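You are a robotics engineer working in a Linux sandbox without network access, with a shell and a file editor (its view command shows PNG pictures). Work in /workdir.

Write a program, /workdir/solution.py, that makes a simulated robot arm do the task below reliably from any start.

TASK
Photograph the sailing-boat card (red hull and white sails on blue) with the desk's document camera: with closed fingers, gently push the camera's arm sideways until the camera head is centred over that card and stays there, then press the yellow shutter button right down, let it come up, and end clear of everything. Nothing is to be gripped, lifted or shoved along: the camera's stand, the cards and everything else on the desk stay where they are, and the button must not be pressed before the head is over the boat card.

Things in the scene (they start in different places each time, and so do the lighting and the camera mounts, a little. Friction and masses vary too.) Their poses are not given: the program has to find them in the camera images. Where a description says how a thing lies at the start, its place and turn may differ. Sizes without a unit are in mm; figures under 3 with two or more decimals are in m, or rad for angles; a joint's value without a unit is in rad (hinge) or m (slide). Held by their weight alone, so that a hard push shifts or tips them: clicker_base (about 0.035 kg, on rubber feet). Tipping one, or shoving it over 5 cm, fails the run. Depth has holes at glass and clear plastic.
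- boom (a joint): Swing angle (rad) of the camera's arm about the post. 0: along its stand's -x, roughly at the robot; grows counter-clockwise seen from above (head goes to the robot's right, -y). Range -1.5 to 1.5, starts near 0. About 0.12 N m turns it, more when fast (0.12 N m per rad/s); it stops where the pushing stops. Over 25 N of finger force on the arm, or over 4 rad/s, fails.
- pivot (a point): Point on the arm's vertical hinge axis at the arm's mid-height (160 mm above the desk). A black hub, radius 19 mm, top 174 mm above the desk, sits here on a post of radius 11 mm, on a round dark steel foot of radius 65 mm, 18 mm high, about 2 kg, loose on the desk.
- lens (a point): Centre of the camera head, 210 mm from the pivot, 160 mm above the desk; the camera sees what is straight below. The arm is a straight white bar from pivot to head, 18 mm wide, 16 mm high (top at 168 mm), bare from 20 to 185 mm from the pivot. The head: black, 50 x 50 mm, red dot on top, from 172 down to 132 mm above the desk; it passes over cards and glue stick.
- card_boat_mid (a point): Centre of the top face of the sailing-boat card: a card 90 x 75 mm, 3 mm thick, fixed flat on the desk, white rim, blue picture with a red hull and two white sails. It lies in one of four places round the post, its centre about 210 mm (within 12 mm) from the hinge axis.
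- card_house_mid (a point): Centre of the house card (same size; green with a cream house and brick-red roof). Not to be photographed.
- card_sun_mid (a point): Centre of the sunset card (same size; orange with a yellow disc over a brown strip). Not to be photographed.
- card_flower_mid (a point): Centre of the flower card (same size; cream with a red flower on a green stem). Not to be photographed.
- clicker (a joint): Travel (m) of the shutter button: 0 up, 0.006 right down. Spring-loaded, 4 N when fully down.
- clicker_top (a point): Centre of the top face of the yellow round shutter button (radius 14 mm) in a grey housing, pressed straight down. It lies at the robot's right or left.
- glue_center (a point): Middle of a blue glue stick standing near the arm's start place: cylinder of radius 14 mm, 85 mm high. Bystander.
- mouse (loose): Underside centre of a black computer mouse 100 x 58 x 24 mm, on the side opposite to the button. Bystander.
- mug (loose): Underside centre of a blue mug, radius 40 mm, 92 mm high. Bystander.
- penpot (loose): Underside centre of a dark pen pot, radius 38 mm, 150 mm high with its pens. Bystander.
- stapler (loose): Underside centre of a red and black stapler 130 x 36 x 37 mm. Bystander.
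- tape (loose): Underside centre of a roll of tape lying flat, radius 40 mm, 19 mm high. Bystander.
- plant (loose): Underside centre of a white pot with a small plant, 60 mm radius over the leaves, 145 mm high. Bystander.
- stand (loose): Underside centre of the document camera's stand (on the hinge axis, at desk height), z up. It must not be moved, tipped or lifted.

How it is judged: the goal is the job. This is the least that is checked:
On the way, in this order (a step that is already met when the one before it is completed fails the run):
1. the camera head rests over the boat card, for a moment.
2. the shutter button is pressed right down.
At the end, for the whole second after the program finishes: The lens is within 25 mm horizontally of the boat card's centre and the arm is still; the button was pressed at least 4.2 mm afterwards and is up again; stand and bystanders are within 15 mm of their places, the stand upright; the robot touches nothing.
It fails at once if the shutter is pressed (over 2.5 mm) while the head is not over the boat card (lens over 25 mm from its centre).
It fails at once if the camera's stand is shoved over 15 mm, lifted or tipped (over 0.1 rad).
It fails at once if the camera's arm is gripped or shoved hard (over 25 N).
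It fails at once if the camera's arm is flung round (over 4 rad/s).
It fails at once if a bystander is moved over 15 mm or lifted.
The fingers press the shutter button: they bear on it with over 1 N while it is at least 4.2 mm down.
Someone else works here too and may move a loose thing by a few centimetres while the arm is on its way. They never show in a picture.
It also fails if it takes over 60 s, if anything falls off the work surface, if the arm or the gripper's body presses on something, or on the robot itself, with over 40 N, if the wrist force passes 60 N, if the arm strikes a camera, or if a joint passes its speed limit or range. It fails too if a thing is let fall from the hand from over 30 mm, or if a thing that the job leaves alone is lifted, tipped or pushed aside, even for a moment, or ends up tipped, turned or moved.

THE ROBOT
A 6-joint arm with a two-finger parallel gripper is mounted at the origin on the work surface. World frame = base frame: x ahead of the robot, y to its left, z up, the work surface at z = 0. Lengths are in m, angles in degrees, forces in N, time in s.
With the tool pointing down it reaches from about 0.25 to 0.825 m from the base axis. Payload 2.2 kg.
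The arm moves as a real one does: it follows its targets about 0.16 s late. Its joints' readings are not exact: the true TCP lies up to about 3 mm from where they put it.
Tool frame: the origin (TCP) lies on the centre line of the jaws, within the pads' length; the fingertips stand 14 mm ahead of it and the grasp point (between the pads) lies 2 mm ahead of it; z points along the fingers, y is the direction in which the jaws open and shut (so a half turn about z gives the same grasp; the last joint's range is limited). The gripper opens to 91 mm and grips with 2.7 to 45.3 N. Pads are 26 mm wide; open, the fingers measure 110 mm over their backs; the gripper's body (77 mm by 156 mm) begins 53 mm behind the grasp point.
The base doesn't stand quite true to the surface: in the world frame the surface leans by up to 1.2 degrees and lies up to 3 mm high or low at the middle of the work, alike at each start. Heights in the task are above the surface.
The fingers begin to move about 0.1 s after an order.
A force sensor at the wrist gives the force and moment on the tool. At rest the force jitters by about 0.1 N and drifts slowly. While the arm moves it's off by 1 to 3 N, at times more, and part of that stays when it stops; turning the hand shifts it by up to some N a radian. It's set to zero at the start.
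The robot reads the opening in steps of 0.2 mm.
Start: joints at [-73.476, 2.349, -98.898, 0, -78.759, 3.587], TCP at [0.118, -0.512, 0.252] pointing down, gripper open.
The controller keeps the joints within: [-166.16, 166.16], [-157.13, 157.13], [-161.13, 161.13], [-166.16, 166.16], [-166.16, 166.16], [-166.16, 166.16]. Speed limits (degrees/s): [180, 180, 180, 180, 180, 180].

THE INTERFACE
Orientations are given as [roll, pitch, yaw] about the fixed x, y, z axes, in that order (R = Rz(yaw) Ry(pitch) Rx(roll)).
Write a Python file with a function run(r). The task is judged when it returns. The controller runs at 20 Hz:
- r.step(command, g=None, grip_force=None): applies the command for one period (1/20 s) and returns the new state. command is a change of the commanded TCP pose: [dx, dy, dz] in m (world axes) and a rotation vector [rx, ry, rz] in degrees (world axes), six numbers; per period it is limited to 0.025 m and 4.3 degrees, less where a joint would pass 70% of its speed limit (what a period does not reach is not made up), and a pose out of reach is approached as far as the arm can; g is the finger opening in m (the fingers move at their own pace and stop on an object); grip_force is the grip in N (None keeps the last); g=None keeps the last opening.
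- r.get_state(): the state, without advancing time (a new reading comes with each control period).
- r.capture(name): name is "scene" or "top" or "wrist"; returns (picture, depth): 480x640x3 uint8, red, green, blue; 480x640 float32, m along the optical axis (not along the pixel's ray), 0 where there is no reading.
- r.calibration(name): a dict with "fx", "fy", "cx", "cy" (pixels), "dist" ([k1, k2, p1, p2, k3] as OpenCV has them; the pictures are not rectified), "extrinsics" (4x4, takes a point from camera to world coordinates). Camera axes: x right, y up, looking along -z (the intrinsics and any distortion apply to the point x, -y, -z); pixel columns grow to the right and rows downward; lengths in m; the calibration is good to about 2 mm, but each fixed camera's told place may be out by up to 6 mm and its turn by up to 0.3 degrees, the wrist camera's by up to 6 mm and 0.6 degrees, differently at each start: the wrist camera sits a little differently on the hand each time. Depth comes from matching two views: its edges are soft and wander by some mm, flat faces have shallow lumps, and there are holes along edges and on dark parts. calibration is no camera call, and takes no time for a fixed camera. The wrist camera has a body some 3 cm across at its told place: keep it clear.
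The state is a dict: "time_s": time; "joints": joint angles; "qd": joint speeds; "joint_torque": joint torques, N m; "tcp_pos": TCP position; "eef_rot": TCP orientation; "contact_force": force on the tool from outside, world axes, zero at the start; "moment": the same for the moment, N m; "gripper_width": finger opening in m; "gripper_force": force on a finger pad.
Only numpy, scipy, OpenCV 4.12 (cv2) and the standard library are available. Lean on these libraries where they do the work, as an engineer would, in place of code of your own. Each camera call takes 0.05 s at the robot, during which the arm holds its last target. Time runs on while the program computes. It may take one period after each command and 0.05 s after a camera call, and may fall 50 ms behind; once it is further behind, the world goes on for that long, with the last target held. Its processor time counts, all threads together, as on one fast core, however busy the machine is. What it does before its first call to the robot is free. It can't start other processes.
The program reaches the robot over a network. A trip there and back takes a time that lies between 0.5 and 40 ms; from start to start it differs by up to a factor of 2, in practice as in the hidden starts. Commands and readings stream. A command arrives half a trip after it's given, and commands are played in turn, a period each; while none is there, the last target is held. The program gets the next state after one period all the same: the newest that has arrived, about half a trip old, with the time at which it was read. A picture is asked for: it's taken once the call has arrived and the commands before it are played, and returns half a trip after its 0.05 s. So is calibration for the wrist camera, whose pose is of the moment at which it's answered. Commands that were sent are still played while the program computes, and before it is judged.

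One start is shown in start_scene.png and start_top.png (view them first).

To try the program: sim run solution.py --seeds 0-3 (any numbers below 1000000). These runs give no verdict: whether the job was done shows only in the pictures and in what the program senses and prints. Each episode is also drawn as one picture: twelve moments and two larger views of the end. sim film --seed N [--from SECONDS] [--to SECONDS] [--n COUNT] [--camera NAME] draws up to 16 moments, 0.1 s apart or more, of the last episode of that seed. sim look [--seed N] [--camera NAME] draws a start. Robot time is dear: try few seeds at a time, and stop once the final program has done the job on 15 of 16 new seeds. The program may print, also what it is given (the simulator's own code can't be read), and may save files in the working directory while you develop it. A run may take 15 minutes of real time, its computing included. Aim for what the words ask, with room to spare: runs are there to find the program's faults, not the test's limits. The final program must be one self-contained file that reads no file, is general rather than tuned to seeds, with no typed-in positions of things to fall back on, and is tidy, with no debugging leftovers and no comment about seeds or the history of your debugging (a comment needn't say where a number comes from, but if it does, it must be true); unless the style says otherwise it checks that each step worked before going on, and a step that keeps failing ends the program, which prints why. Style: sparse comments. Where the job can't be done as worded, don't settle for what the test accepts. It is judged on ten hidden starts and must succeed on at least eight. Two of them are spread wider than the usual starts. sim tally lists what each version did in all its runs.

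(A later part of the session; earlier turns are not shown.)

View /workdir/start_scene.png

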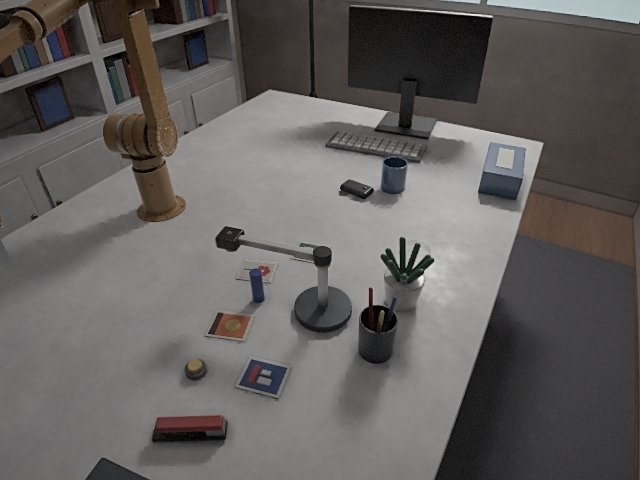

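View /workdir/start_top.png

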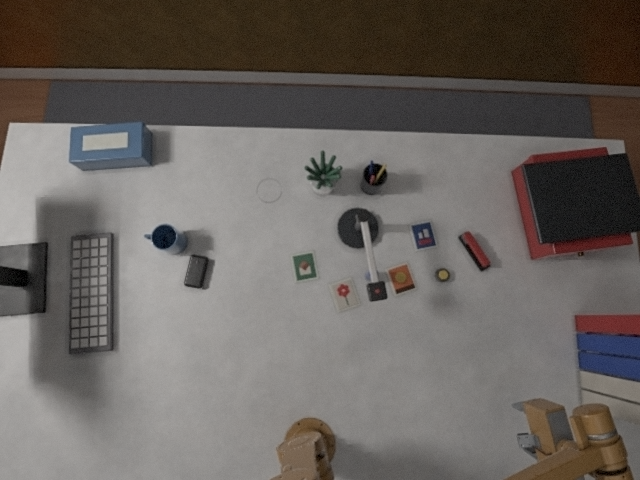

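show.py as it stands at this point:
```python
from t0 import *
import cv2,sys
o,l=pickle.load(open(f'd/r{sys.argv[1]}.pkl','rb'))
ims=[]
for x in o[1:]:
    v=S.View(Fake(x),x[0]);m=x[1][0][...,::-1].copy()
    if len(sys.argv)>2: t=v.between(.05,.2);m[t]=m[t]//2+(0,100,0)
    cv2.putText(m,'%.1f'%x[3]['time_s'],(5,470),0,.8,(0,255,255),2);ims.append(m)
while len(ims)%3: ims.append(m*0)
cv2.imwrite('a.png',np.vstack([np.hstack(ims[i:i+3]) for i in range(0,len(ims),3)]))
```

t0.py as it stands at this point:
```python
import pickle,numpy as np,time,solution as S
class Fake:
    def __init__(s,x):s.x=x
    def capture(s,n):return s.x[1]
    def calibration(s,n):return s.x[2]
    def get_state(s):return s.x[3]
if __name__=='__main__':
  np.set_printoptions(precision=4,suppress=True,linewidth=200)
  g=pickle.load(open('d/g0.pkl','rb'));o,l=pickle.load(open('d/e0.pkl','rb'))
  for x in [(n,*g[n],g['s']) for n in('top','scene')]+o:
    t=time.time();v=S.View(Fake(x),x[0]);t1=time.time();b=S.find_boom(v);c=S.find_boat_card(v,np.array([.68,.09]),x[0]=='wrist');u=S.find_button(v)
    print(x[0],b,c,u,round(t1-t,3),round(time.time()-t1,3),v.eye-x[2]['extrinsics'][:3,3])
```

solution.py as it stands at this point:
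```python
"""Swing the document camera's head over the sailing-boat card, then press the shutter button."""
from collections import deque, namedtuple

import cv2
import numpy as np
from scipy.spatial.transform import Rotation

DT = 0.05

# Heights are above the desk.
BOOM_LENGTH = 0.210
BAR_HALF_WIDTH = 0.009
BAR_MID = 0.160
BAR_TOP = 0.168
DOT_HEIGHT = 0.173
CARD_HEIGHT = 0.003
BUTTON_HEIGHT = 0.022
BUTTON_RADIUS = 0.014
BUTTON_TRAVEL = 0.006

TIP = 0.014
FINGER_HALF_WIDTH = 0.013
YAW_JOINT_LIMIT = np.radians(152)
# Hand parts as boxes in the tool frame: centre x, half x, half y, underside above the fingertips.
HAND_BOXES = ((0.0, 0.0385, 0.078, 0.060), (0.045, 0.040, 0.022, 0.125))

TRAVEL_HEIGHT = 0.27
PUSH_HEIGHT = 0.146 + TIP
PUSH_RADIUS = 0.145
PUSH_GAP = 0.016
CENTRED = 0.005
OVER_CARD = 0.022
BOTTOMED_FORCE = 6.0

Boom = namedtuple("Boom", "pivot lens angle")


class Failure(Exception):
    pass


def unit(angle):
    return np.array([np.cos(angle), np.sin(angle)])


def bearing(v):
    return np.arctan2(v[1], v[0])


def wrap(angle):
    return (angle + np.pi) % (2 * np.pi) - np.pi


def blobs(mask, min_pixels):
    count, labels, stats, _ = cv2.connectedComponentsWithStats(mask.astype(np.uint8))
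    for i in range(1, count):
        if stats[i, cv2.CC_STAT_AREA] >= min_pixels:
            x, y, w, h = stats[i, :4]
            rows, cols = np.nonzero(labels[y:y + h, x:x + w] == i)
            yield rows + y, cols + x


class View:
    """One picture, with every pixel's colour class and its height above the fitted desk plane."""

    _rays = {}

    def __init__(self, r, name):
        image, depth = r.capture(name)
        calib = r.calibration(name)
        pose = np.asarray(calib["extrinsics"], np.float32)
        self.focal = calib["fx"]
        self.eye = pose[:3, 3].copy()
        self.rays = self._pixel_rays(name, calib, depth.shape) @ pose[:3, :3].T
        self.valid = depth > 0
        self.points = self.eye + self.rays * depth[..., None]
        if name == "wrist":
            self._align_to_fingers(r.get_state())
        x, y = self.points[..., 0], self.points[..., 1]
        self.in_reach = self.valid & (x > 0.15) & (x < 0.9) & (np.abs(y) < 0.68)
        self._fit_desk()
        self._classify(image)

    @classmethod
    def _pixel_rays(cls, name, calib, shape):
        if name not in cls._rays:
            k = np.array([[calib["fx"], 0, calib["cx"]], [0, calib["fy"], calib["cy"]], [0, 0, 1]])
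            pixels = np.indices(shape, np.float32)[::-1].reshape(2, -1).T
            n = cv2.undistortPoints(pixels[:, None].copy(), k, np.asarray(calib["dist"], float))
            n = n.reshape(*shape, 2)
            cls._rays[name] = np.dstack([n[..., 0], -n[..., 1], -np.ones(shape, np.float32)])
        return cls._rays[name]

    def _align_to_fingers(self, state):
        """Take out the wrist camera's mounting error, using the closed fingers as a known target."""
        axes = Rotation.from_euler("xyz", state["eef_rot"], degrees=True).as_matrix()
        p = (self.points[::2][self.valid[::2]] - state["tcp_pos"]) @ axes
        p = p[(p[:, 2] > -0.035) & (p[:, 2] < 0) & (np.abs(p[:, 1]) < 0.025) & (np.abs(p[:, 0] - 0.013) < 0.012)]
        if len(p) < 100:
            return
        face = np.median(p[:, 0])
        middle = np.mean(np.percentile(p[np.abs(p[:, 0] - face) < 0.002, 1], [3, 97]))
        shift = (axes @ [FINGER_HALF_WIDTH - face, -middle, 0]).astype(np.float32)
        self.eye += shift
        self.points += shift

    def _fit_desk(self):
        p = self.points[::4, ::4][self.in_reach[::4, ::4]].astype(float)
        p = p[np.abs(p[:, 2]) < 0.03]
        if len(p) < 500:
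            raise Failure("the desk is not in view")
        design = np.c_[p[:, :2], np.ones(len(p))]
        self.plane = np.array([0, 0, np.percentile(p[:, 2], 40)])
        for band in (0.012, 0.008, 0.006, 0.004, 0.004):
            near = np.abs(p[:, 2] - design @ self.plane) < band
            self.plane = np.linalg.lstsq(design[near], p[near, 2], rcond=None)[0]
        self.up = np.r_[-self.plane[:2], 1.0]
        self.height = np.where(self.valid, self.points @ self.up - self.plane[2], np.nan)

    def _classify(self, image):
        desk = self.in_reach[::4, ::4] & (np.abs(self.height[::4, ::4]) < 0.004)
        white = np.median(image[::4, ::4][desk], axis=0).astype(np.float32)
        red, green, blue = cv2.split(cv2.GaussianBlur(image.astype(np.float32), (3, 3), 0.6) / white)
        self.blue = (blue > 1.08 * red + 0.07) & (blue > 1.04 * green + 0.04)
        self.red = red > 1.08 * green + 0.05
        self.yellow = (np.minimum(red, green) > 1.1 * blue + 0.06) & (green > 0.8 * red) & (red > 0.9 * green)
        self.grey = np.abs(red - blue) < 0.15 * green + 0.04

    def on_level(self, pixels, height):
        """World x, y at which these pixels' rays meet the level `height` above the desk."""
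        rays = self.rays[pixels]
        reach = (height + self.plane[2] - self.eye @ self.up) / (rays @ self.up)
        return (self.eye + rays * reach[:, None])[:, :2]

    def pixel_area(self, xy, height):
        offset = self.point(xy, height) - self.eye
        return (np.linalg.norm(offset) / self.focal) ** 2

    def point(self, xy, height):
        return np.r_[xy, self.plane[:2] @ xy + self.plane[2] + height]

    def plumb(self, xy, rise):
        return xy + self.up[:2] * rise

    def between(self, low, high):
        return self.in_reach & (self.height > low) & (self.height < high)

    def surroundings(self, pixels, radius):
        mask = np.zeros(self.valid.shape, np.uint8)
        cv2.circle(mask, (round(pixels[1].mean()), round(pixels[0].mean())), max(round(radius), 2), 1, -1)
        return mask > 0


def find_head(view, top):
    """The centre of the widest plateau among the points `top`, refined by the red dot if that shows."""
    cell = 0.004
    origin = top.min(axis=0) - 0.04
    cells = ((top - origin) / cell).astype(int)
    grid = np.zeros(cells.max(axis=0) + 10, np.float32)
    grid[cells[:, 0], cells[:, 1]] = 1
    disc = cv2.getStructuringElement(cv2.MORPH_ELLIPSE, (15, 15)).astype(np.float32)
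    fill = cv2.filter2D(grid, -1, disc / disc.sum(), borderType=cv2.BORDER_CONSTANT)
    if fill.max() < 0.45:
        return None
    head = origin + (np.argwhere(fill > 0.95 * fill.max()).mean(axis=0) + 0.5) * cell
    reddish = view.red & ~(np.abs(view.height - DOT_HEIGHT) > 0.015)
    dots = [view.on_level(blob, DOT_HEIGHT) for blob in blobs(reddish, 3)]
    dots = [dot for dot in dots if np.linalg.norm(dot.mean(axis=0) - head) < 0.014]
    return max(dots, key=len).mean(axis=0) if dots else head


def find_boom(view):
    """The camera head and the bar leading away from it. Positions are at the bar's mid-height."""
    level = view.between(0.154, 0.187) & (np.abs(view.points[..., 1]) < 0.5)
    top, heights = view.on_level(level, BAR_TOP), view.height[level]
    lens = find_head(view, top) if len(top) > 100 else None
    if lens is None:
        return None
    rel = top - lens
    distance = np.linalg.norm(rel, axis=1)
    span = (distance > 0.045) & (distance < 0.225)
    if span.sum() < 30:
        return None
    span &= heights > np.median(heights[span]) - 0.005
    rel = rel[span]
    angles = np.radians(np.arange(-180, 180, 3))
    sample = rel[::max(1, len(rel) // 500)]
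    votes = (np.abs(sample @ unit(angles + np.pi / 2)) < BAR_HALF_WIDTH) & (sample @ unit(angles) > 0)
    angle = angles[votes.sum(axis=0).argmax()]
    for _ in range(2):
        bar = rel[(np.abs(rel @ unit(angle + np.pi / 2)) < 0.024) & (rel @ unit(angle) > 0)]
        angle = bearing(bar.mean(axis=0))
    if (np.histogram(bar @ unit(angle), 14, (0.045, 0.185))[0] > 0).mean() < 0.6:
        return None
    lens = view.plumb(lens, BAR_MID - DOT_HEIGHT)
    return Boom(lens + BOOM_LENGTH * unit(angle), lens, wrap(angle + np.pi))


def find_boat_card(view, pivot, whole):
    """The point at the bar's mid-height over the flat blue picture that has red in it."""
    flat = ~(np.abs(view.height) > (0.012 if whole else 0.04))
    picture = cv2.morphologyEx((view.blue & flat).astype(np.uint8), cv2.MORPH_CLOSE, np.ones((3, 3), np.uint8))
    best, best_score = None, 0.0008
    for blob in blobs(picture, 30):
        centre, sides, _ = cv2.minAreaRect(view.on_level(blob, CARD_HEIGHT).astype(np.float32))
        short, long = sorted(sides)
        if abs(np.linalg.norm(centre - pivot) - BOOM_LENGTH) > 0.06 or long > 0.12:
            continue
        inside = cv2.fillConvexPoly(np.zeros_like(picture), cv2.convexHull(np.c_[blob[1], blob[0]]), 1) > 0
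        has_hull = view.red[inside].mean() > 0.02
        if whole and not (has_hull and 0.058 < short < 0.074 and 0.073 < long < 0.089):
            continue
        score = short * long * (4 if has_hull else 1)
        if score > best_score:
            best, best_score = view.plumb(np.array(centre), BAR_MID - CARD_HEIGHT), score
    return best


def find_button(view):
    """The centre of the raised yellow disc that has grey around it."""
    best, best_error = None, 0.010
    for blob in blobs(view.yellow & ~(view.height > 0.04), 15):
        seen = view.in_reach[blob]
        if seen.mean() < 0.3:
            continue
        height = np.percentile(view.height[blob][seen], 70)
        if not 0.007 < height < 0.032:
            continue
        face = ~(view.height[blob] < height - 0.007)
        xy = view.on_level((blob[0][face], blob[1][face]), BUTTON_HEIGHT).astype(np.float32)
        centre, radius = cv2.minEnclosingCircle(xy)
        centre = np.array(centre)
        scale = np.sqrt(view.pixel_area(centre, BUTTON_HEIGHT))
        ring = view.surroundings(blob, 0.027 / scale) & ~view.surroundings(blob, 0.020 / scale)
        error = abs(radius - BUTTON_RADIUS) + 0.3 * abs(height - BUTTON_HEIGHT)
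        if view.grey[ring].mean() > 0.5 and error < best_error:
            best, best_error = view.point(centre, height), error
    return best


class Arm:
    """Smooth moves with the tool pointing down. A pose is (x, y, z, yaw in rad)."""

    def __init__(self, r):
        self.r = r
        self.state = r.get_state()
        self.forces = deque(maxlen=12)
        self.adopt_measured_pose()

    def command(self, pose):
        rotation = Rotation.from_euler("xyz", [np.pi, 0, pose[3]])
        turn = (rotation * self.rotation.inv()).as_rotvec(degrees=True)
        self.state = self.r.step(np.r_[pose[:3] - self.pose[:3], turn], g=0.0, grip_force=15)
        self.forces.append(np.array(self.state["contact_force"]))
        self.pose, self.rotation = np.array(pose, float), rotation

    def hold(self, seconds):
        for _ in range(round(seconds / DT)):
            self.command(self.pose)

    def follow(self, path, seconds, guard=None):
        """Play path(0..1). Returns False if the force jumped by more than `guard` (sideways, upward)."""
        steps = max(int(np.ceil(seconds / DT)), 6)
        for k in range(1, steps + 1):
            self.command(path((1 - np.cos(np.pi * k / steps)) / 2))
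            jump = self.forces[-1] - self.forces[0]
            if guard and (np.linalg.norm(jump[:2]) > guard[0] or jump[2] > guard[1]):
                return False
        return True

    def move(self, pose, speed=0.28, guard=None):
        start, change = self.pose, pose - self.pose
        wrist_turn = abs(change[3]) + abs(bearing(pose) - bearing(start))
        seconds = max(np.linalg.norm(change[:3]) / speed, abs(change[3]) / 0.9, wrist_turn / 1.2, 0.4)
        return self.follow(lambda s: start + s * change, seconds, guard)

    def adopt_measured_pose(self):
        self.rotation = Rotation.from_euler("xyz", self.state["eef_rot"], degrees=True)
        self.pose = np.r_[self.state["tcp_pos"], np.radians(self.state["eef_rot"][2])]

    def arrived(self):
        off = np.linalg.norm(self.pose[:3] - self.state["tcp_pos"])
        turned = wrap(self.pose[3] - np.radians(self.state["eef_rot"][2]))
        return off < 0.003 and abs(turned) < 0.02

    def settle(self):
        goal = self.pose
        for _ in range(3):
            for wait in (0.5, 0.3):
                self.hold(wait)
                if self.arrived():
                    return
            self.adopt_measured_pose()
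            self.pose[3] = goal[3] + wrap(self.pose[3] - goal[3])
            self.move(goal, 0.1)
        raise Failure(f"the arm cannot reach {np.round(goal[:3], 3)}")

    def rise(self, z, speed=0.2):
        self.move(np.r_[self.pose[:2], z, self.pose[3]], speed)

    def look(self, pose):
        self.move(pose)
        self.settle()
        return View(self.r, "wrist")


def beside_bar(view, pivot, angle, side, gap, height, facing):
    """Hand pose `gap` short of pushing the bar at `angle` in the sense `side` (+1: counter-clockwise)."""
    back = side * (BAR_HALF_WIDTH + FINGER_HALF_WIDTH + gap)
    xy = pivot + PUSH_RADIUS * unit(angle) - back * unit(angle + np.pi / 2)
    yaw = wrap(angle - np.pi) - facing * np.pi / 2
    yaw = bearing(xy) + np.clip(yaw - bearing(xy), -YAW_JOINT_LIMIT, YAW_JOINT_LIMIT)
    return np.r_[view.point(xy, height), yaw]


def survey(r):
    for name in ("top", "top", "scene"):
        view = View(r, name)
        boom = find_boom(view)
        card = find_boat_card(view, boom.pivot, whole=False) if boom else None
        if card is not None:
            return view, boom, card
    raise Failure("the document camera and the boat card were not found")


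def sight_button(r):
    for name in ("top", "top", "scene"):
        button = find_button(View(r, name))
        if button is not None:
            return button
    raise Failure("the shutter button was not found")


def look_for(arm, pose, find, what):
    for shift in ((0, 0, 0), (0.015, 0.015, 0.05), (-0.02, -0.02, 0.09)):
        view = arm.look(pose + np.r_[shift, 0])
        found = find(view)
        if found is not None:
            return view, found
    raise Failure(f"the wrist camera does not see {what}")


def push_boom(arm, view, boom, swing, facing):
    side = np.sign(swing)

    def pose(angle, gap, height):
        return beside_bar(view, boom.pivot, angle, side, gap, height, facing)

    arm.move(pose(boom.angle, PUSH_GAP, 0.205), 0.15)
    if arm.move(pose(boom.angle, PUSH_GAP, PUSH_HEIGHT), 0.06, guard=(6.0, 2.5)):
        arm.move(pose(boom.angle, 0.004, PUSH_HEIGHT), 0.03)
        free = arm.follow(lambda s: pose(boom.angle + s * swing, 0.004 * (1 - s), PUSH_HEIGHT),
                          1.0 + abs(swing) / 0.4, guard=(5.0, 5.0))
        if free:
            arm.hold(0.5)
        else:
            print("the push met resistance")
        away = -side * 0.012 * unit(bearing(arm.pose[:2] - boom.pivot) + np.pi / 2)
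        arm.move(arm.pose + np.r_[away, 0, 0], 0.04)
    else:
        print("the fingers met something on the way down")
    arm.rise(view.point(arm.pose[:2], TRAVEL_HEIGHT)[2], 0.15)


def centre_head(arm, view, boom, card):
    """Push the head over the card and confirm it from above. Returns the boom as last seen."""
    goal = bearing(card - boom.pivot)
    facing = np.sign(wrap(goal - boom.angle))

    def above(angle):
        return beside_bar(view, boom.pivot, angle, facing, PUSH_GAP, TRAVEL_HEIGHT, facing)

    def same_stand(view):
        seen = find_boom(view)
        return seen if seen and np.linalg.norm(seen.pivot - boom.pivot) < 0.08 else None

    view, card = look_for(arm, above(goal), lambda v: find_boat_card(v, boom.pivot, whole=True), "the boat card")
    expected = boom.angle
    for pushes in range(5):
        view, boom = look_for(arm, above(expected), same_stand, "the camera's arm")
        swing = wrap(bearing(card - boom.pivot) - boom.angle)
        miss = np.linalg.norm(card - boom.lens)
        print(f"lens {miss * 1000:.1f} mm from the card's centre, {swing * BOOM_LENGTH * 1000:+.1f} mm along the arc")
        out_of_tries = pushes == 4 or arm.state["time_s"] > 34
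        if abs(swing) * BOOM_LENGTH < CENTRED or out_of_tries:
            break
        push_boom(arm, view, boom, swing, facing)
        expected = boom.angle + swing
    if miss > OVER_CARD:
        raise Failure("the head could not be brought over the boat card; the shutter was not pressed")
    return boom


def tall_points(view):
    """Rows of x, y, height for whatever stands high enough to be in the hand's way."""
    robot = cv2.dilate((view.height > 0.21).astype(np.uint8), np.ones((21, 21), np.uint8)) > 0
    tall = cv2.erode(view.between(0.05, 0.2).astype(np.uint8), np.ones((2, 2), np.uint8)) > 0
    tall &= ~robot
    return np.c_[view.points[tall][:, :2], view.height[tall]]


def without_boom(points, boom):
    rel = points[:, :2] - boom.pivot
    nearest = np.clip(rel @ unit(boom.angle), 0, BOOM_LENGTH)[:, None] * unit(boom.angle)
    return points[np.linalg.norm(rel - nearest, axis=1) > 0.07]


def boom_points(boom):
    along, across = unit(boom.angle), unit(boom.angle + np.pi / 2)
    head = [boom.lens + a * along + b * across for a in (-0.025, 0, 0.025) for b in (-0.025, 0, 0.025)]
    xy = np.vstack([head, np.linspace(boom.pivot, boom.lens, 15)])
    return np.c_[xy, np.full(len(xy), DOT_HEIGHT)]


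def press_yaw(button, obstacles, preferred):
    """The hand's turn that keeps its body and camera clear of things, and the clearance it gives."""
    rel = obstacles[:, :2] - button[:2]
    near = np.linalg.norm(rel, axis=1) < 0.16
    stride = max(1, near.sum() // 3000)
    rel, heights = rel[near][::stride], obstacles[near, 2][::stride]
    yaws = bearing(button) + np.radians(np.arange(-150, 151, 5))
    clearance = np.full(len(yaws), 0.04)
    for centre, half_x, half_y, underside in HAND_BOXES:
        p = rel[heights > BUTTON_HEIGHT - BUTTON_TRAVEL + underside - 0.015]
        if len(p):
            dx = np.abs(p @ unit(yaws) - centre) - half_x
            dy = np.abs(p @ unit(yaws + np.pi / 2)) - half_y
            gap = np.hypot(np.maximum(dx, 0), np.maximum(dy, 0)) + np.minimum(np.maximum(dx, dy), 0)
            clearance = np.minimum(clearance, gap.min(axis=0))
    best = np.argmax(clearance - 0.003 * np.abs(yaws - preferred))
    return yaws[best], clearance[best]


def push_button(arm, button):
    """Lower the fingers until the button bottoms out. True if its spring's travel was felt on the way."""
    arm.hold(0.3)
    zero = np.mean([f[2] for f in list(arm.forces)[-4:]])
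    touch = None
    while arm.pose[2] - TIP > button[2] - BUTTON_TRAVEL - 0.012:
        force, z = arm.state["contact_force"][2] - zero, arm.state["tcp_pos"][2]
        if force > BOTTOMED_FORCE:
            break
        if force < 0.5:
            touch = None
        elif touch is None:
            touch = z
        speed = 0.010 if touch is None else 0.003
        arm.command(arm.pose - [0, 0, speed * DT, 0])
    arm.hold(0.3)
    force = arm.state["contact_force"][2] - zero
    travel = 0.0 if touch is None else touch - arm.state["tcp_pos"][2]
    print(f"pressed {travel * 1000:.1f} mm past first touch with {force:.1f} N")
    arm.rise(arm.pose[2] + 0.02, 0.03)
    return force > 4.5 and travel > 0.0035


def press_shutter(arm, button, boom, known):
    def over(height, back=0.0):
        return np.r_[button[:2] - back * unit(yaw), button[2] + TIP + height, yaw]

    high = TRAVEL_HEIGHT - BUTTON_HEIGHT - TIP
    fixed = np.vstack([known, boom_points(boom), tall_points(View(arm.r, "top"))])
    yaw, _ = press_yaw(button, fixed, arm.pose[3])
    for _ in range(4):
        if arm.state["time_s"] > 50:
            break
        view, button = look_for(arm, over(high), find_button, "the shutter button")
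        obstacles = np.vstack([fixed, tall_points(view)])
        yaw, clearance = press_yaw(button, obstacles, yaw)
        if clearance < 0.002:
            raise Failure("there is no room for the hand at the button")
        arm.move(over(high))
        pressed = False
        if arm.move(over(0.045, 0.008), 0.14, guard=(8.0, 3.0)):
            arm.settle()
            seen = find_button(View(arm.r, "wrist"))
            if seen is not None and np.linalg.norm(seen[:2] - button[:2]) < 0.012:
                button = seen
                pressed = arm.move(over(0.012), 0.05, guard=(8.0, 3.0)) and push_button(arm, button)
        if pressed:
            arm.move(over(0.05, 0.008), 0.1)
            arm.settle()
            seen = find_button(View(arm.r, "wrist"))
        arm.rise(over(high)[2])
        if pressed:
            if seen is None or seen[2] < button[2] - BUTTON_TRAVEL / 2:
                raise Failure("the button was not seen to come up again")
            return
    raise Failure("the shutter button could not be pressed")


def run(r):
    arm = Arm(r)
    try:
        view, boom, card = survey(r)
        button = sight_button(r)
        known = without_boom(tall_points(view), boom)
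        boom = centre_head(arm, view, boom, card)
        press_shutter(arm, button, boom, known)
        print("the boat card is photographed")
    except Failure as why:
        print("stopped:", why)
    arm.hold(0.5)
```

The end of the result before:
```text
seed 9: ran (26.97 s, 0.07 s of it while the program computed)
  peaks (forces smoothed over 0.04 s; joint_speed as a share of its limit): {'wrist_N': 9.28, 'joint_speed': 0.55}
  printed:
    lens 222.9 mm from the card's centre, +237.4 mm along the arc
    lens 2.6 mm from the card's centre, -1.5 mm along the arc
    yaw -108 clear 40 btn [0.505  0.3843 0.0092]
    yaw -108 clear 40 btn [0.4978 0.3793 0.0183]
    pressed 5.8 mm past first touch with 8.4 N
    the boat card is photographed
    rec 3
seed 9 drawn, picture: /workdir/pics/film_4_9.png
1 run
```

```bash
cd /workdir; python3 show.py 3; cat > pl.py <<'E'
import pickle,sys,numpy as np
o,l=pickle.load(open(f'd/r{sys.argv[1]}.pkl','rb'))
for a,s in l:
    if s['tcp_pos'][2]<.042 : print('%.2f z%.4f dz%.2f'%(s['time_s'],s['tcp_pos'][2],a[2]*1e3),np.round(s['contact_force'],2))
for a,s in l[::4]:
    if .14<s['tcp_pos'][2]<.17 and s['time_s']<15: print('%.2f'%s['time_s'],np.round(s['tcp_pos'],4),np.round(s['contact_force'],2))
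E
python3 pl.py 3
```

View /workdir/a.png

View /workdir/pics/film_4_9.png

```text
19.42 z0.0420 dz-0.50 [-0.13 -0.43 -0.34]
19.47 z0.0415 dz-0.50 [-0.16 -0.52 -0.04]
19.52 z0.0411 dz-0.50 [-0.16 -0.82 -0.14]
19.57 z0.0406 dz-0.50 [-0.4  -0.95 -0.19]
19.62 z0.0401 dz-0.50 [-0.76 -0.7  -0.1 ]
19.67 z0.0396 dz-0.50 [-0.51 -0.57  0.04]
19.72 z0.0392 dz-0.50 [-0.45 -0.53 -0.21]
19.77 z0.0387 dz-0.50 [-0.29 -0.76 -0.02]
19.82 z0.0382 dz-0.50 [-0.21 -0.62 -0.09]
19.87 z0.0377 dz-0.50 [-0.53 -0.5  -0.18]
19.92 z0.0372 dz-0.50 [-0.61 -1.1  -0.38]
19.97 z0.0367 dz-0.50 [-0.62 -0.5  -0.23]
20.02 z0.0362 dz-0.50 [-0.37 -0.55 -0.51]
20.07 z0.0357 dz-0.50 [-0.37 -0.57 -0.49]
20.12 z0.0352 dz-0.50 [-0.28 -0.54 -0.4 ]
20.17 z0.0347 dz-0.50 [-0.09 -0.54 -0.34]
20.22 z0.0342 dz-0.50 [-0.52 -0.55 -0.28]
20.27 z0.0337 dz-0.50 [-0.4  -0.56 -0.3 ]
20.32 z0.0332 dz-0.50 [-0.28 -0.38 -0.21]
20.37 z0.0327 dz-0.50 [-0.77 -0.43  0.14]
20.42 z0.0323 dz-0.50 [-0.97 -0.42  1.11]
20.47 z0.0319 dz-0.15 [-0.84 -1.17  1.48]
20.52 z0.0314 dz-0.15 [-0.9  -1.53  1.39]
20.57 z0.0311 dz-0.15 [-0.94 -1.19  1.62]
20.62 z0.0308 dz-0.15 [-0.86 -1.17  1.7 ]
20.67 z0.0305 dz-0.15 [-0.69 -1.28  2.07]
20.72 z0.0303 dz-0.15 [-0.7  -1.26  2.09]
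20.77 z0.0302 dz-0.15 [-0.74 -1.57  2.01]
20.82 z0.0300 dz-0.15 [-0.9  -1.4   2.24]
20.87 z0.0298 dz-0.15 [-0.79 -1.36  2.52]
20.92 z0.0297 dz-0.15 [-0.84 -1.55  2.51]
20.97 z0.0295 dz-0.15 [-0.87 -1.53  2.44]
21.02 z0.0293 dz-0.15 [-0.77 -1.64  2.33]
21.07 z0.0292 dz-0.15 [-0.9  -1.53  2.45]
21.12 z0.0290 dz-0.15 [-1.13 -1.51  2.34]
21.17 z0.0289 dz-0.15 [-1.17 -1.37  2.2 ]
21.22 z0.0287 dz-0.15 [-1.05 -1.57  2.17]
21.27 z0.0285 dz-0.15 [-1.32 -1.45  2.4 ]
21.32 z0.0284 dz-0.15 [-1.21 -1.57  2.46]
21.37 z0.0282 dz-0.15 [-1.37 -1.53  2.63]
21.42 z0.0281 dz-0.15 [-1.3  -1.48  2.77]
21.47 z0.0279 dz-0.15 [-1.32 -1.15  2.99]
21.52 z0.0278 dz-0.15 [-1.27 -1.32  2.81]
21.57 z0.0277 dz-0.15 [-1.28 -1.35  2.83]
21.62 z0.0275 dz-0.15 [-1.27 -1.21  2.95]
21.67 z0.0274 dz-0.15 [-1.38 -1.21  3.2 ]
21.72 z0.0272 dz-0.15 [-1.34 -1.23  3.2 ]
21.77 z0.0271 dz-0.15 [-1.39 -1.32  3.27]
21.82 z0.0269 dz-0.15 [-1.33 -1.26  3.51]
21.87 z0.0268 dz-0.15 [-1.39 -1.24  3.38]
21.92 z0.0266 dz-0.15 [-1.27 -1.21  3.51]
21.97 z0.0266 dz-0.15 [-1.7  -1.37  5.23]
22.02 z0.0266 dz-0.15 [-1.77 -1.61  5.52]
22.07 z0.0265 dz-0.15 [-1.67 -1.58  6.26]
22.12 z0.0265 dz0.00 [-1.95 -1.45  6.91]
22.17 z0.0265 dz0.00 [-2.02 -1.66  7.45]
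22.22 z0.0265 dz0.00 [-2.01 -1.5   7.63]
22.27 z0.0265 dz0.00 [-1.98 -1.56  7.73]
22.32 z0.0265 dz0.00 [-2.85 -2.35  8.26]
22.37 z0.0265 dz0.00 [-2.7  -2.33  8.23]
22.42 z0.0265 dz0.25 [-2.79 -2.28  8.28]
22.47 z0.0265 dz0.74 [-2.84 -2.25  8.29]
22.52 z0.0265 dz1.19 [-2.72 -2.37  8.34]
22.57 z0.0265 dz1.58 [-2.77 -2.25  8.37]
22.62 z0.0265 dz1.90 [-2.82 -2.36  8.24]
22.67 z0.0265 dz2.11 [-2.74 -2.41  8.31]
22.72 z0.0265 dz2.23 [-2.67 -2.38  8.04]
22.77 z0.0267 dz2.23 [-0.64 -0.73  2.9 ]
22.82 z0.0277 dz2.11 [0.25 0.12 2.89]
22.87 z0.0294 dz1.90 [ 0.26 -0.09  1.63]
22.92 z0.0316 dz1.58 [-0.63  0.27  0.19]
22.97 z0.0338 dz1.19 [-0.57 -0.1  -1.31]
23.02 z0.0360 dz0.74 [-0.4  -0.58 -0.29]
23.07 z0.0379 dz0.25 [-0.23 -1.15  0.01]
23.12 z0.0395 dz1.46 [-0.76 -1.18 -0.29]
23.17 z0.0407 dz4.17 [-1.02 -1.28 -0.37]
5.64 [ 0.4983 -0.0887  0.1633] [-0.43 -0.6  -0.4 ]
5.84 [ 0.4977 -0.0914  0.1615] [-0.47 -0.34 -0.67]
6.04 [ 0.4953 -0.0978  0.1602] [-0.11 -0.55 -0.27]
6.24 [ 0.4943 -0.1003  0.16  ] [-0.24 -0.72 -0.64]
6.44 [ 0.4936 -0.102   0.1612] [ 0.04  0.14 -1.45]
6.64 [ 0.4916 -0.1057  0.1616] [ 0.22  1.   -1.05]
6.84 [ 0.489  -0.1116  0.1618] [ 0.14  0.57 -1.31]
7.04 [ 0.486  -0.1193  0.162 ] [ 0.13  0.57 -1.42]
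7.24 [ 0.4829 -0.1286  0.1622] [ 0.46  1.08 -1.67]
7.44 [ 0.4798 -0.1396  0.1623] [ 0.55  0.59 -0.11]
7.64 [ 0.4762 -0.1515  0.1623] [ 0.37  0.8  -0.16]
7.84 [ 0.4727 -0.164   0.1611] [ 0.78  1.31 -0.49]
8.04 [ 0.4728 -0.1777  0.1612] [-0.41  1.1   0.26]
8.24 [ 0.4744 -0.1915  0.1612] [-0.07  0.75  0.06]
8.44 [ 0.4773 -0.2049  0.1613] [-1.24  0.34 -1.  ]
8.64 [ 0.4814 -0.2175  0.1614] [-1.79  1.13 -0.83]
8.84 [ 0.4855 -0.2285  0.1615] [-0.89  1.04 -0.82]
9.04 [ 0.49   -0.2381  0.1616] [-1.78 -0.12 -1.41]
9.24 [ 0.4944 -0.2461  0.1617] [-1.32  0.54 -0.83]
9.44 [ 0.4994 -0.2524  0.1626] [-1.74  0.18 -1.41]
9.64 [ 0.504  -0.2572  0.1635] [-1.58  0.76 -0.6 ]
9.84 [ 0.5063 -0.2598  0.1637] [-1.14  0.51 -0.52]
10.04 [ 0.5069 -0.2604  0.1638] [-1.36  0.68 -0.75]
10.24 [ 0.5071 -0.2603  0.1638] [-1.02  0.62 -0.72]
10.44 [ 0.5071 -0.2603  0.1638] [-1.03  0.72 -0.77]
10.64 [ 0.507  -0.2603  0.1647] [ 0.38 -0.02 -0.8 ]
10.84 [ 0.5009 -0.254   0.1648] [-0.06  0.55 -0.14]
```

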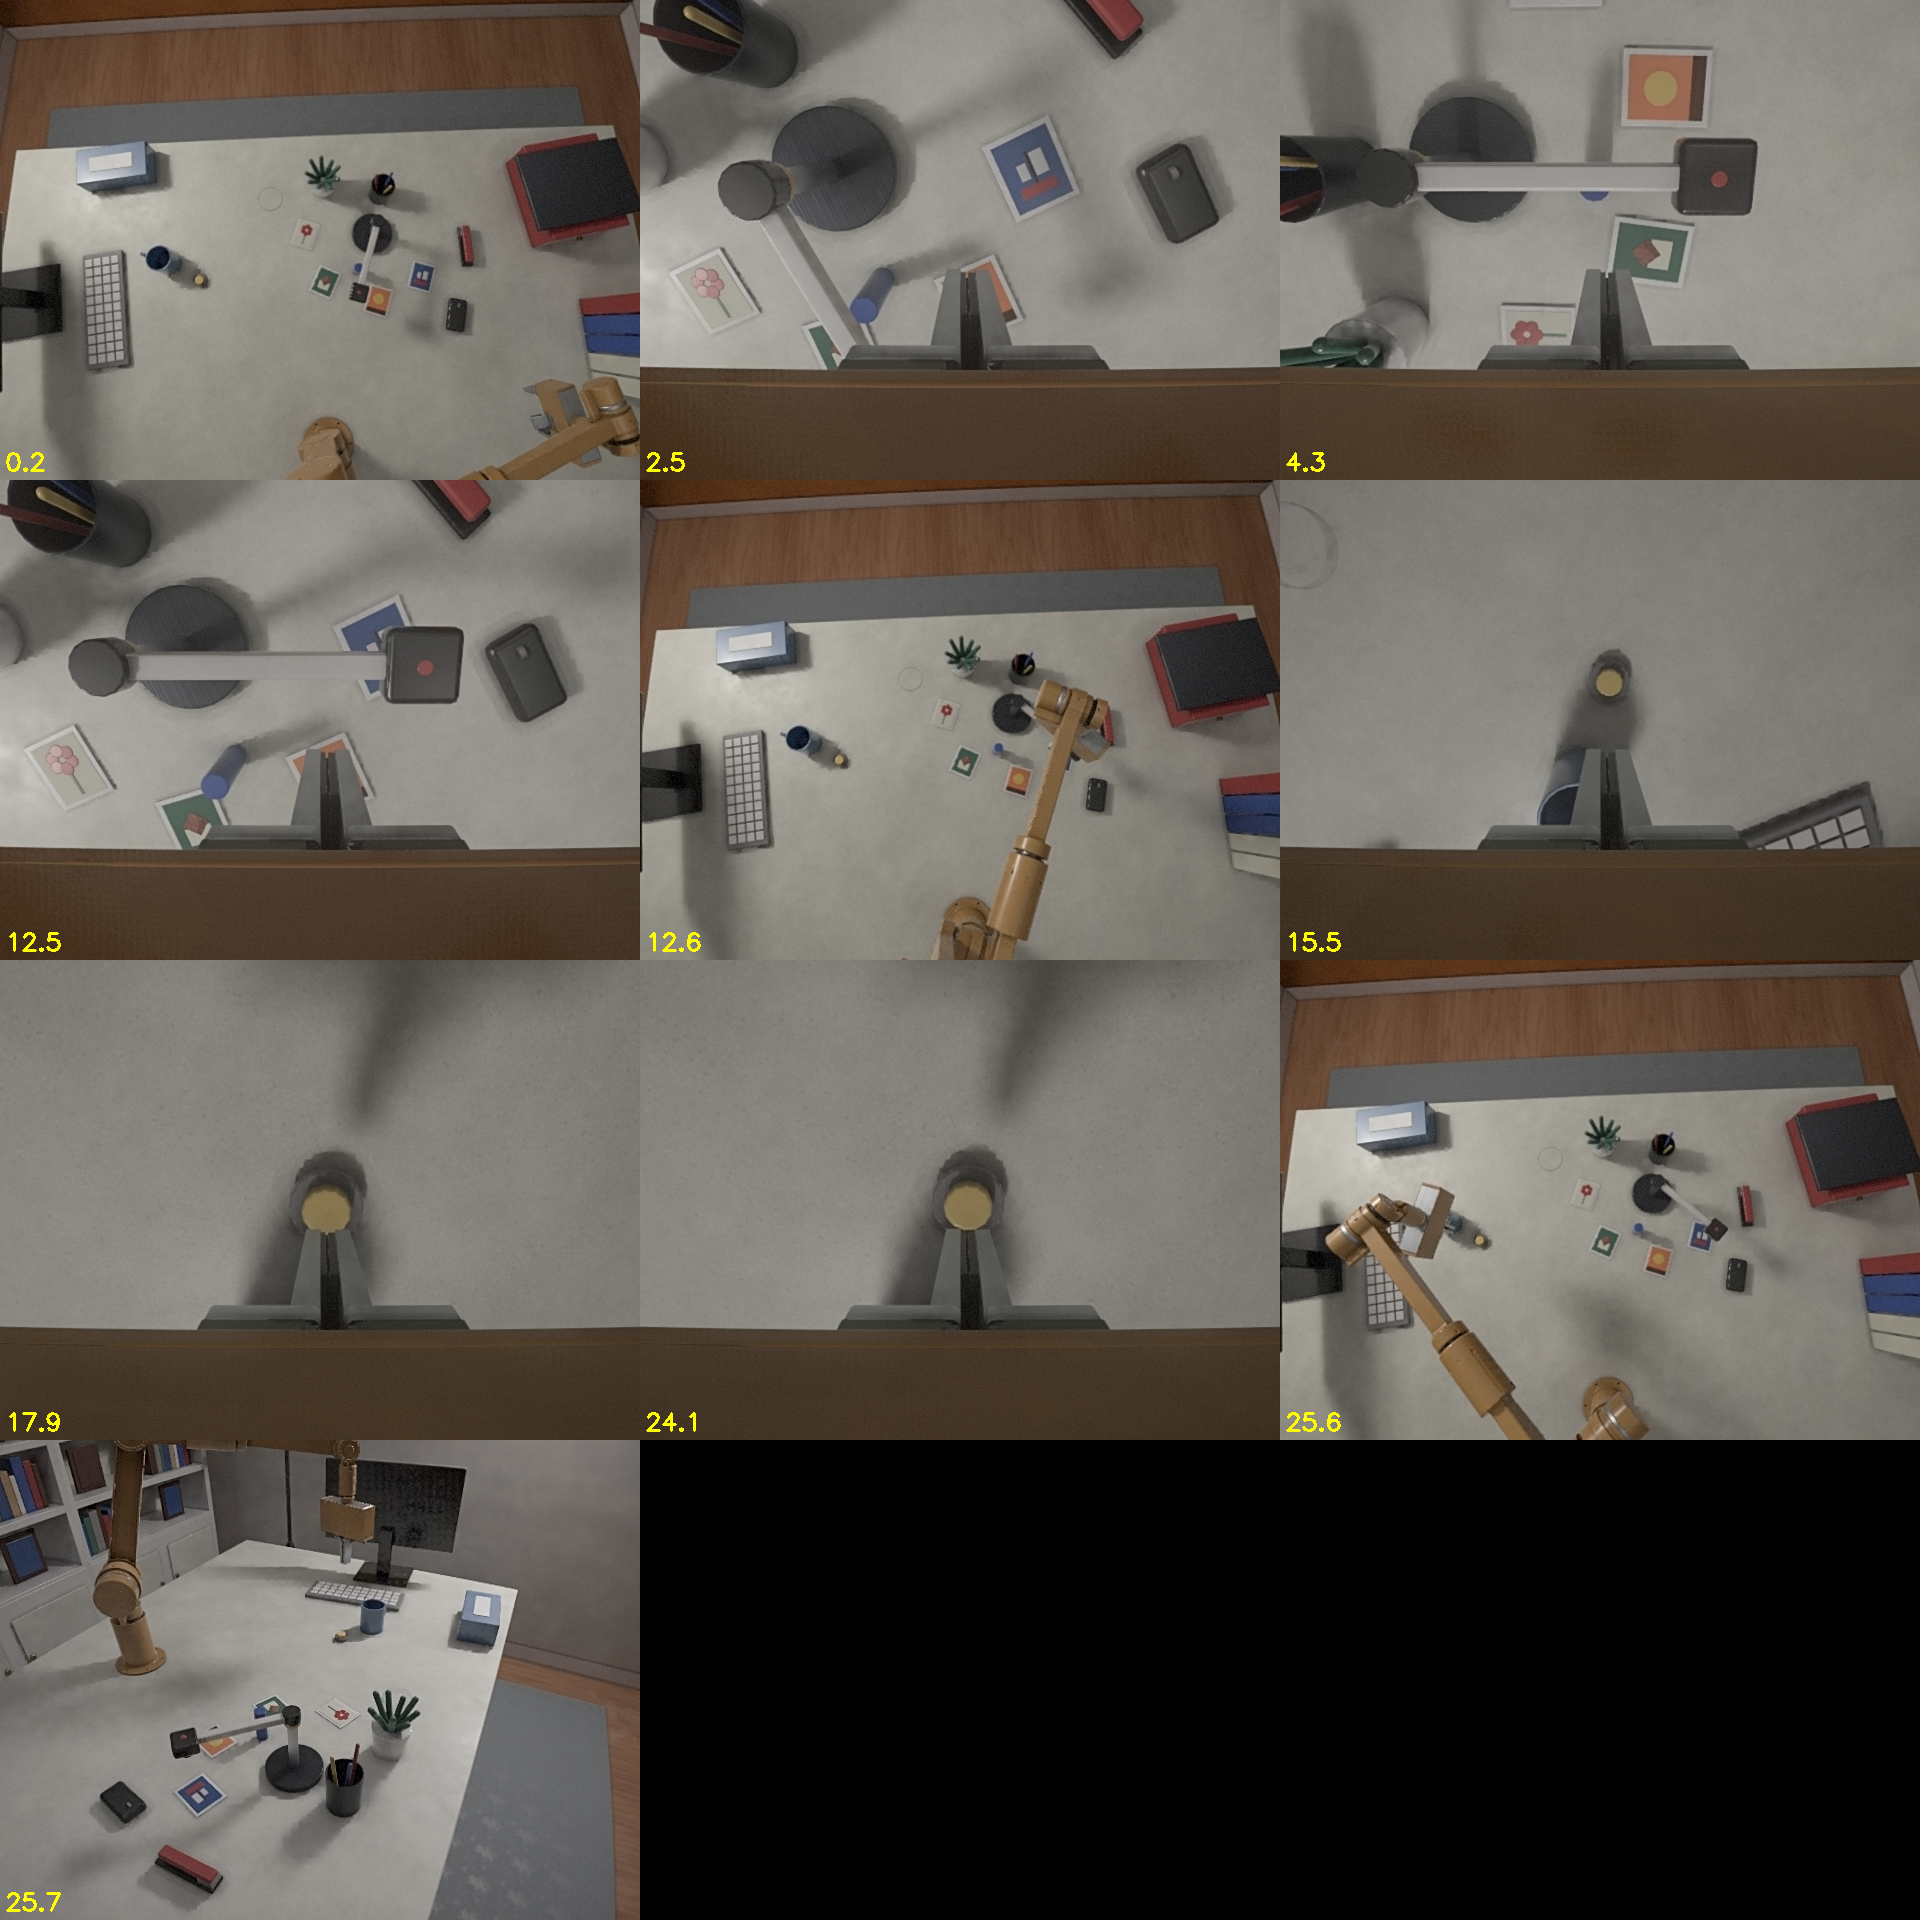

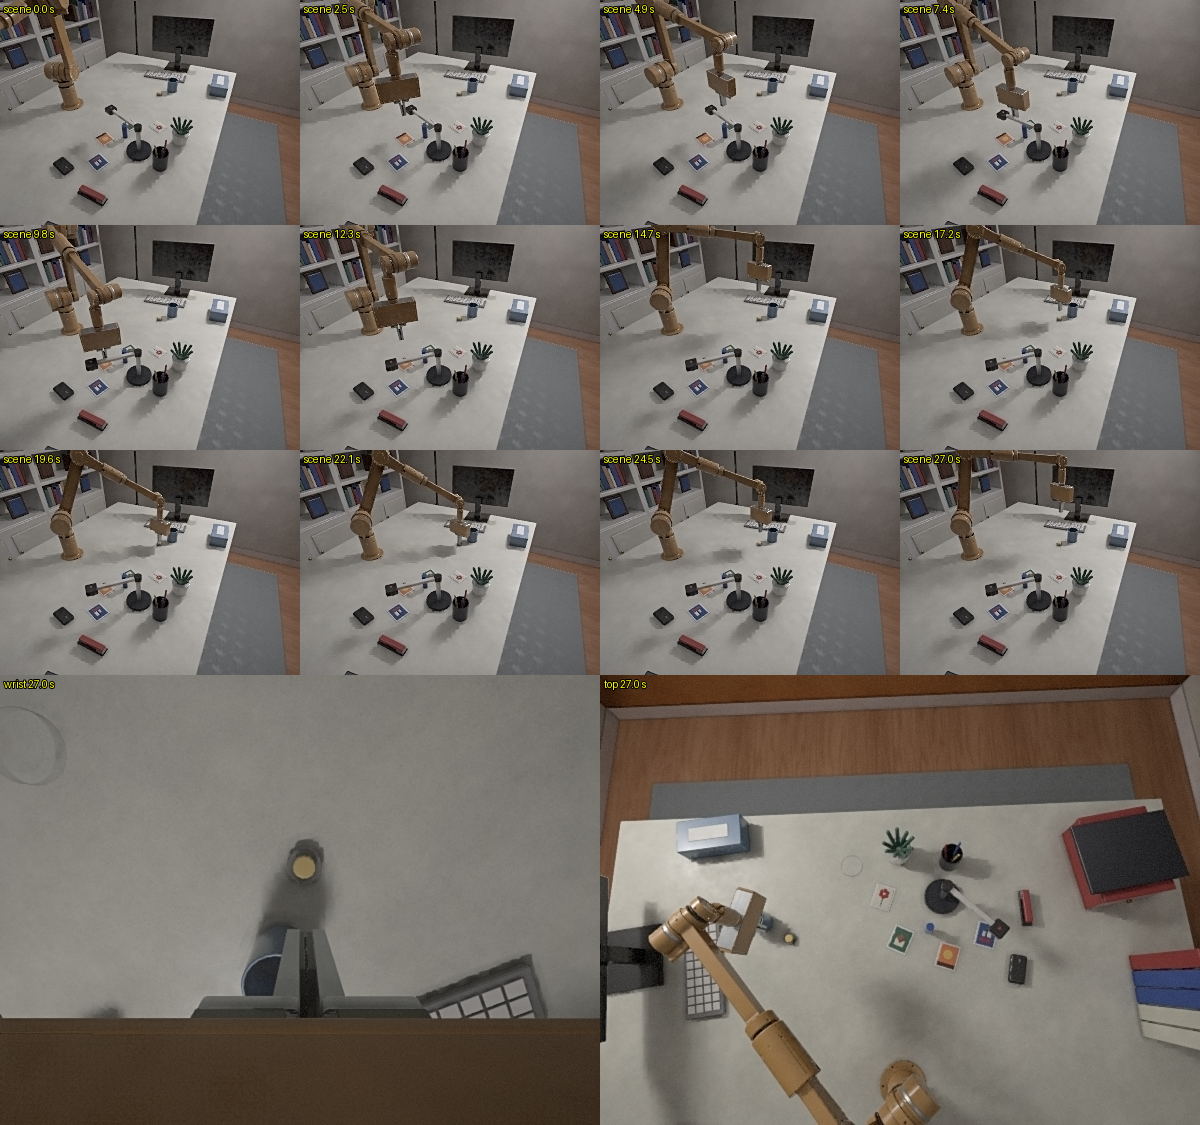

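```bash
cd /workdir; python3 - <<'E'
s=open('solution.py').read()
def between(a,b,new):
    global s
    i=s.index(a);j=s.index(b,i);s=s[:i]+new+s[j:]
def rep(a,b):
    global s
    assert a in s,a
    s=s.replace(a,b)
rep("green > 0.8 * red","green > 0.74 * red")
rep("BOTTOMED_FORCE = 6.0","BOTTOMED_FORCE = 6.5")
rep("force > 4.5 and","force > 5.5 and")
between("    for shift in (","        found = find",'''    """Look from `pose`, then from either side of it in case of glare or something in the way."""
    for ahead, aside, higher in ((0, 0, 0), (0.02, 0.08, 0.05), (0.02, -0.08, 0.05)):
        shift = ahead * unit(pose[3]) + aside * unit(pose[3] + np.pi / 2)
        view = arm.look(pose + np.r_[shift, higher, 0])
''')
between("def press_shutter","def run",'''def try_press(arm, button, yaw):
    """Go down to the button, aim again from close by and press. Returns whether that worked."""
    def over(height, back=0.0):
        return np.r_[button[:2] - back * unit(yaw), button[2] + TIP + height, yaw]

    def close_look(tolerance):
        if not arm.move(over(0.045, 0.010), 0.14, guard=(8.0, 3.0)):
            return None
        arm.settle()
        seen = find_button(View(arm.r, "wrist"))
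        return seen if seen is not None and np.linalg.norm(seen[:2] - button[:2]) < tolerance else None

    button = close_look(0.012)
    if button is None or not arm.move(over(0.012), 0.05, guard=(8.0, 3.0)) or not push_button(arm, button):
        return False
    after = close_look(0.008)
    return after is not None and after[2] > button[2] - BUTTON_TRAVEL / 2


def press_shutter(arm, button, boom, known):
    def above():
        return np.r_[button[:2], button[2] - BUTTON_HEIGHT + TRAVEL_HEIGHT, yaw]

    known = np.vstack([known, boom_points(boom), tall_points(View(arm.r, "top"))])
    yaw, _ = press_yaw(button, known, arm.pose[3])
    for attempt in range(3):
        view, button = look_for(arm, above(), find_button, "the shutter button")
        # A retry turns the hand, so that the camera sees the button from another side.
        preferred = yaw if attempt == 0 else yaw - np.copysign(np.pi / 2, yaw - bearing(button))
        yaw, clearance = press_yaw(button, np.vstack([known, tall_points(view)]), preferred)
        if clearance < 0.002:
            raise Failure("there is no room for the hand at the button")
        arm.move(above())
        done = try_press(arm, button, yaw)
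        arm.rise(above()[2])
        if done:
            return
        print("the press was not confirmed")
        if arm.state["time_s"] > 44:
            break
    raise Failure("the shutter button was not confirmed pressed and up again")


''')
rep('''    arm.rise(arm.pose[2] + 0.02, 0.03)
''','''    arm.rise(arm.pose[2] + 0.02, 0.04)
''')
rep('''    """Lower the fingers''','''    """Lower the fingers''')
open('solution.py','w').write(s)
E
cat > chk.py <<'E'
from t0 import *
import cv2,sys
np.set_printoptions(precision=1,suppress=True,linewidth=200)
T=[]
for k in sys.argv[1:]:
    o,l=pickle.load(open(f'd/r{k}.pkl','rb'));S.View._rays={}
    V=[S.View(Fake(x),x[0]) for x in o]
    b0=S.find_boom(V[0]);c0=S.find_boat_card(V[0],b0.pivot,False);b1=S.find_boom(V[-2])
    u=S.find_button(V[0])
    print(k,'top: lens-card',None if b1 is None else (1e3*(b1.lens-c0),'pivot moved',1e3*(b1.pivot-b0.pivot)),'finger shift',[1e3*np.linalg.norm(v.eye-x[2]['extrinsics'][:3,3]).round(4) for v,x in zip(V,o) if x[0]=='wrist'][:1])
    print('   button',[(x[0][0],1e3*(w-u)) for v,x in zip(V,o) if x[0]!='scene' and (w:=S.find_button(v)) is not None])
    a,b=o[0][1][0][...,::-1],o[-2][1][0][...,::-1]
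    T.append(np.hstack([o[2][1][0][:380,:,::-1],[x for x in o if x[0]=='wrist'][-1][1][0][:380,:,::-1],cv2.absdiff(a,b)[40:420]*3]))
cv2.imwrite('a.png',np.vstack(T))
E
cat solution.py wrap.txt > dev.py; sim run dev.py --seeds 13,15,27,6
```

```text
seed 13: ran (28.43 s, 0.11 s of it while the program computed)
  peaks (forces smoothed over 0.04 s; joint_speed as a share of its limit): {'wrist_N': 9.18, 'joint_speed': 0.43}
  printed:
    lens 73.9 mm from the card's centre, -74.6 mm along the arc
    the fingers met something on the way down
    lens 72.7 mm from the card's centre, -73.5 mm along the arc
    lens 3.6 mm from the card's centre, +3.1 mm along the arc
    yaw 48 clear 40 btn [ 0.5793 -0.2378  0.0194]
    yaw 47 clear 40 btn [ 0.5747 -0.2433  0.03  ]
    pressed 6.1 mm past first touch with 8.7 N
    the boat card is photographed
    rec 7
seed 15: ran (27.23 s, 0.12 s of it while the program computed)
  peaks (forces smoothed over 0.04 s; joint_speed as a share of its limit): {'wrist_N': 8.9, 'joint_speed': 0.57}
  printed:
    lens 227.0 mm from the card's centre, -242.9 mm along the arc
    lens 6.1 mm from the card's centre, -1.2 mm along the arc
    yaw -55 clear 40 btn [0.5931 0.3368 0.0144]
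    yaw -56 clear 40 btn [0.5948 0.3341 0.0205]
    pressed 6.0 mm past first touch with 8.4 N
    the boat card is photographed
    rec 6
seed 27: ran (24.42 s, 0.12 s of it while the program computed)
  peaks (forces smoothed over 0.04 s; joint_speed as a share of its limit): {'wrist_N': 8.66, 'joint_speed': 0.5}
  printed:
    lens 112.4 mm from the card's centre, +115.9 mm along the arc
    lens 8.1 mm from the card's centre, -1.7 mm along the arc
    yaw -71 clear 40 btn [ 0.5373 -0.3947  0.0201]
    yaw -71 clear 40 btn [ 0.5343 -0.3951  0.0258]
    pressed 5.9 mm past first touch with 8.7 N
    the boat card is photographed
    rec 4
seed 6: ran (26.17 s, 0.12 s of it while the program computed)
  peaks (forces smoothed over 0.04 s; joint_speed as a share of its limit): {'wrist_N': 9.3, 'joint_speed': 0.45}
  printed:
    lens 65.0 mm from the card's centre, -65.9 mm along the arc
    lens 5.2 mm from the card's centre, +0.4 mm along the arc
    yaw 72 clear 40 btn [ 0.419  -0.3869  0.0218]
    yaw 72 clear 40 btn [ 0.4197 -0.3873  0.0333]
    pressed 6.1 mm past first touch with 9.1 N
    the boat card is photographed
    rec 5
seed 6 drawn, picture: /workdir/pics/film_8_6.png
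seed 13 drawn, picture: /workdir/pics/film_8_13.png
seed 15 drawn, picture: /workdir/pics/film_8_15.png
seed 27 drawn, picture: /workdir/pics/film_8_27.png
4 run
```

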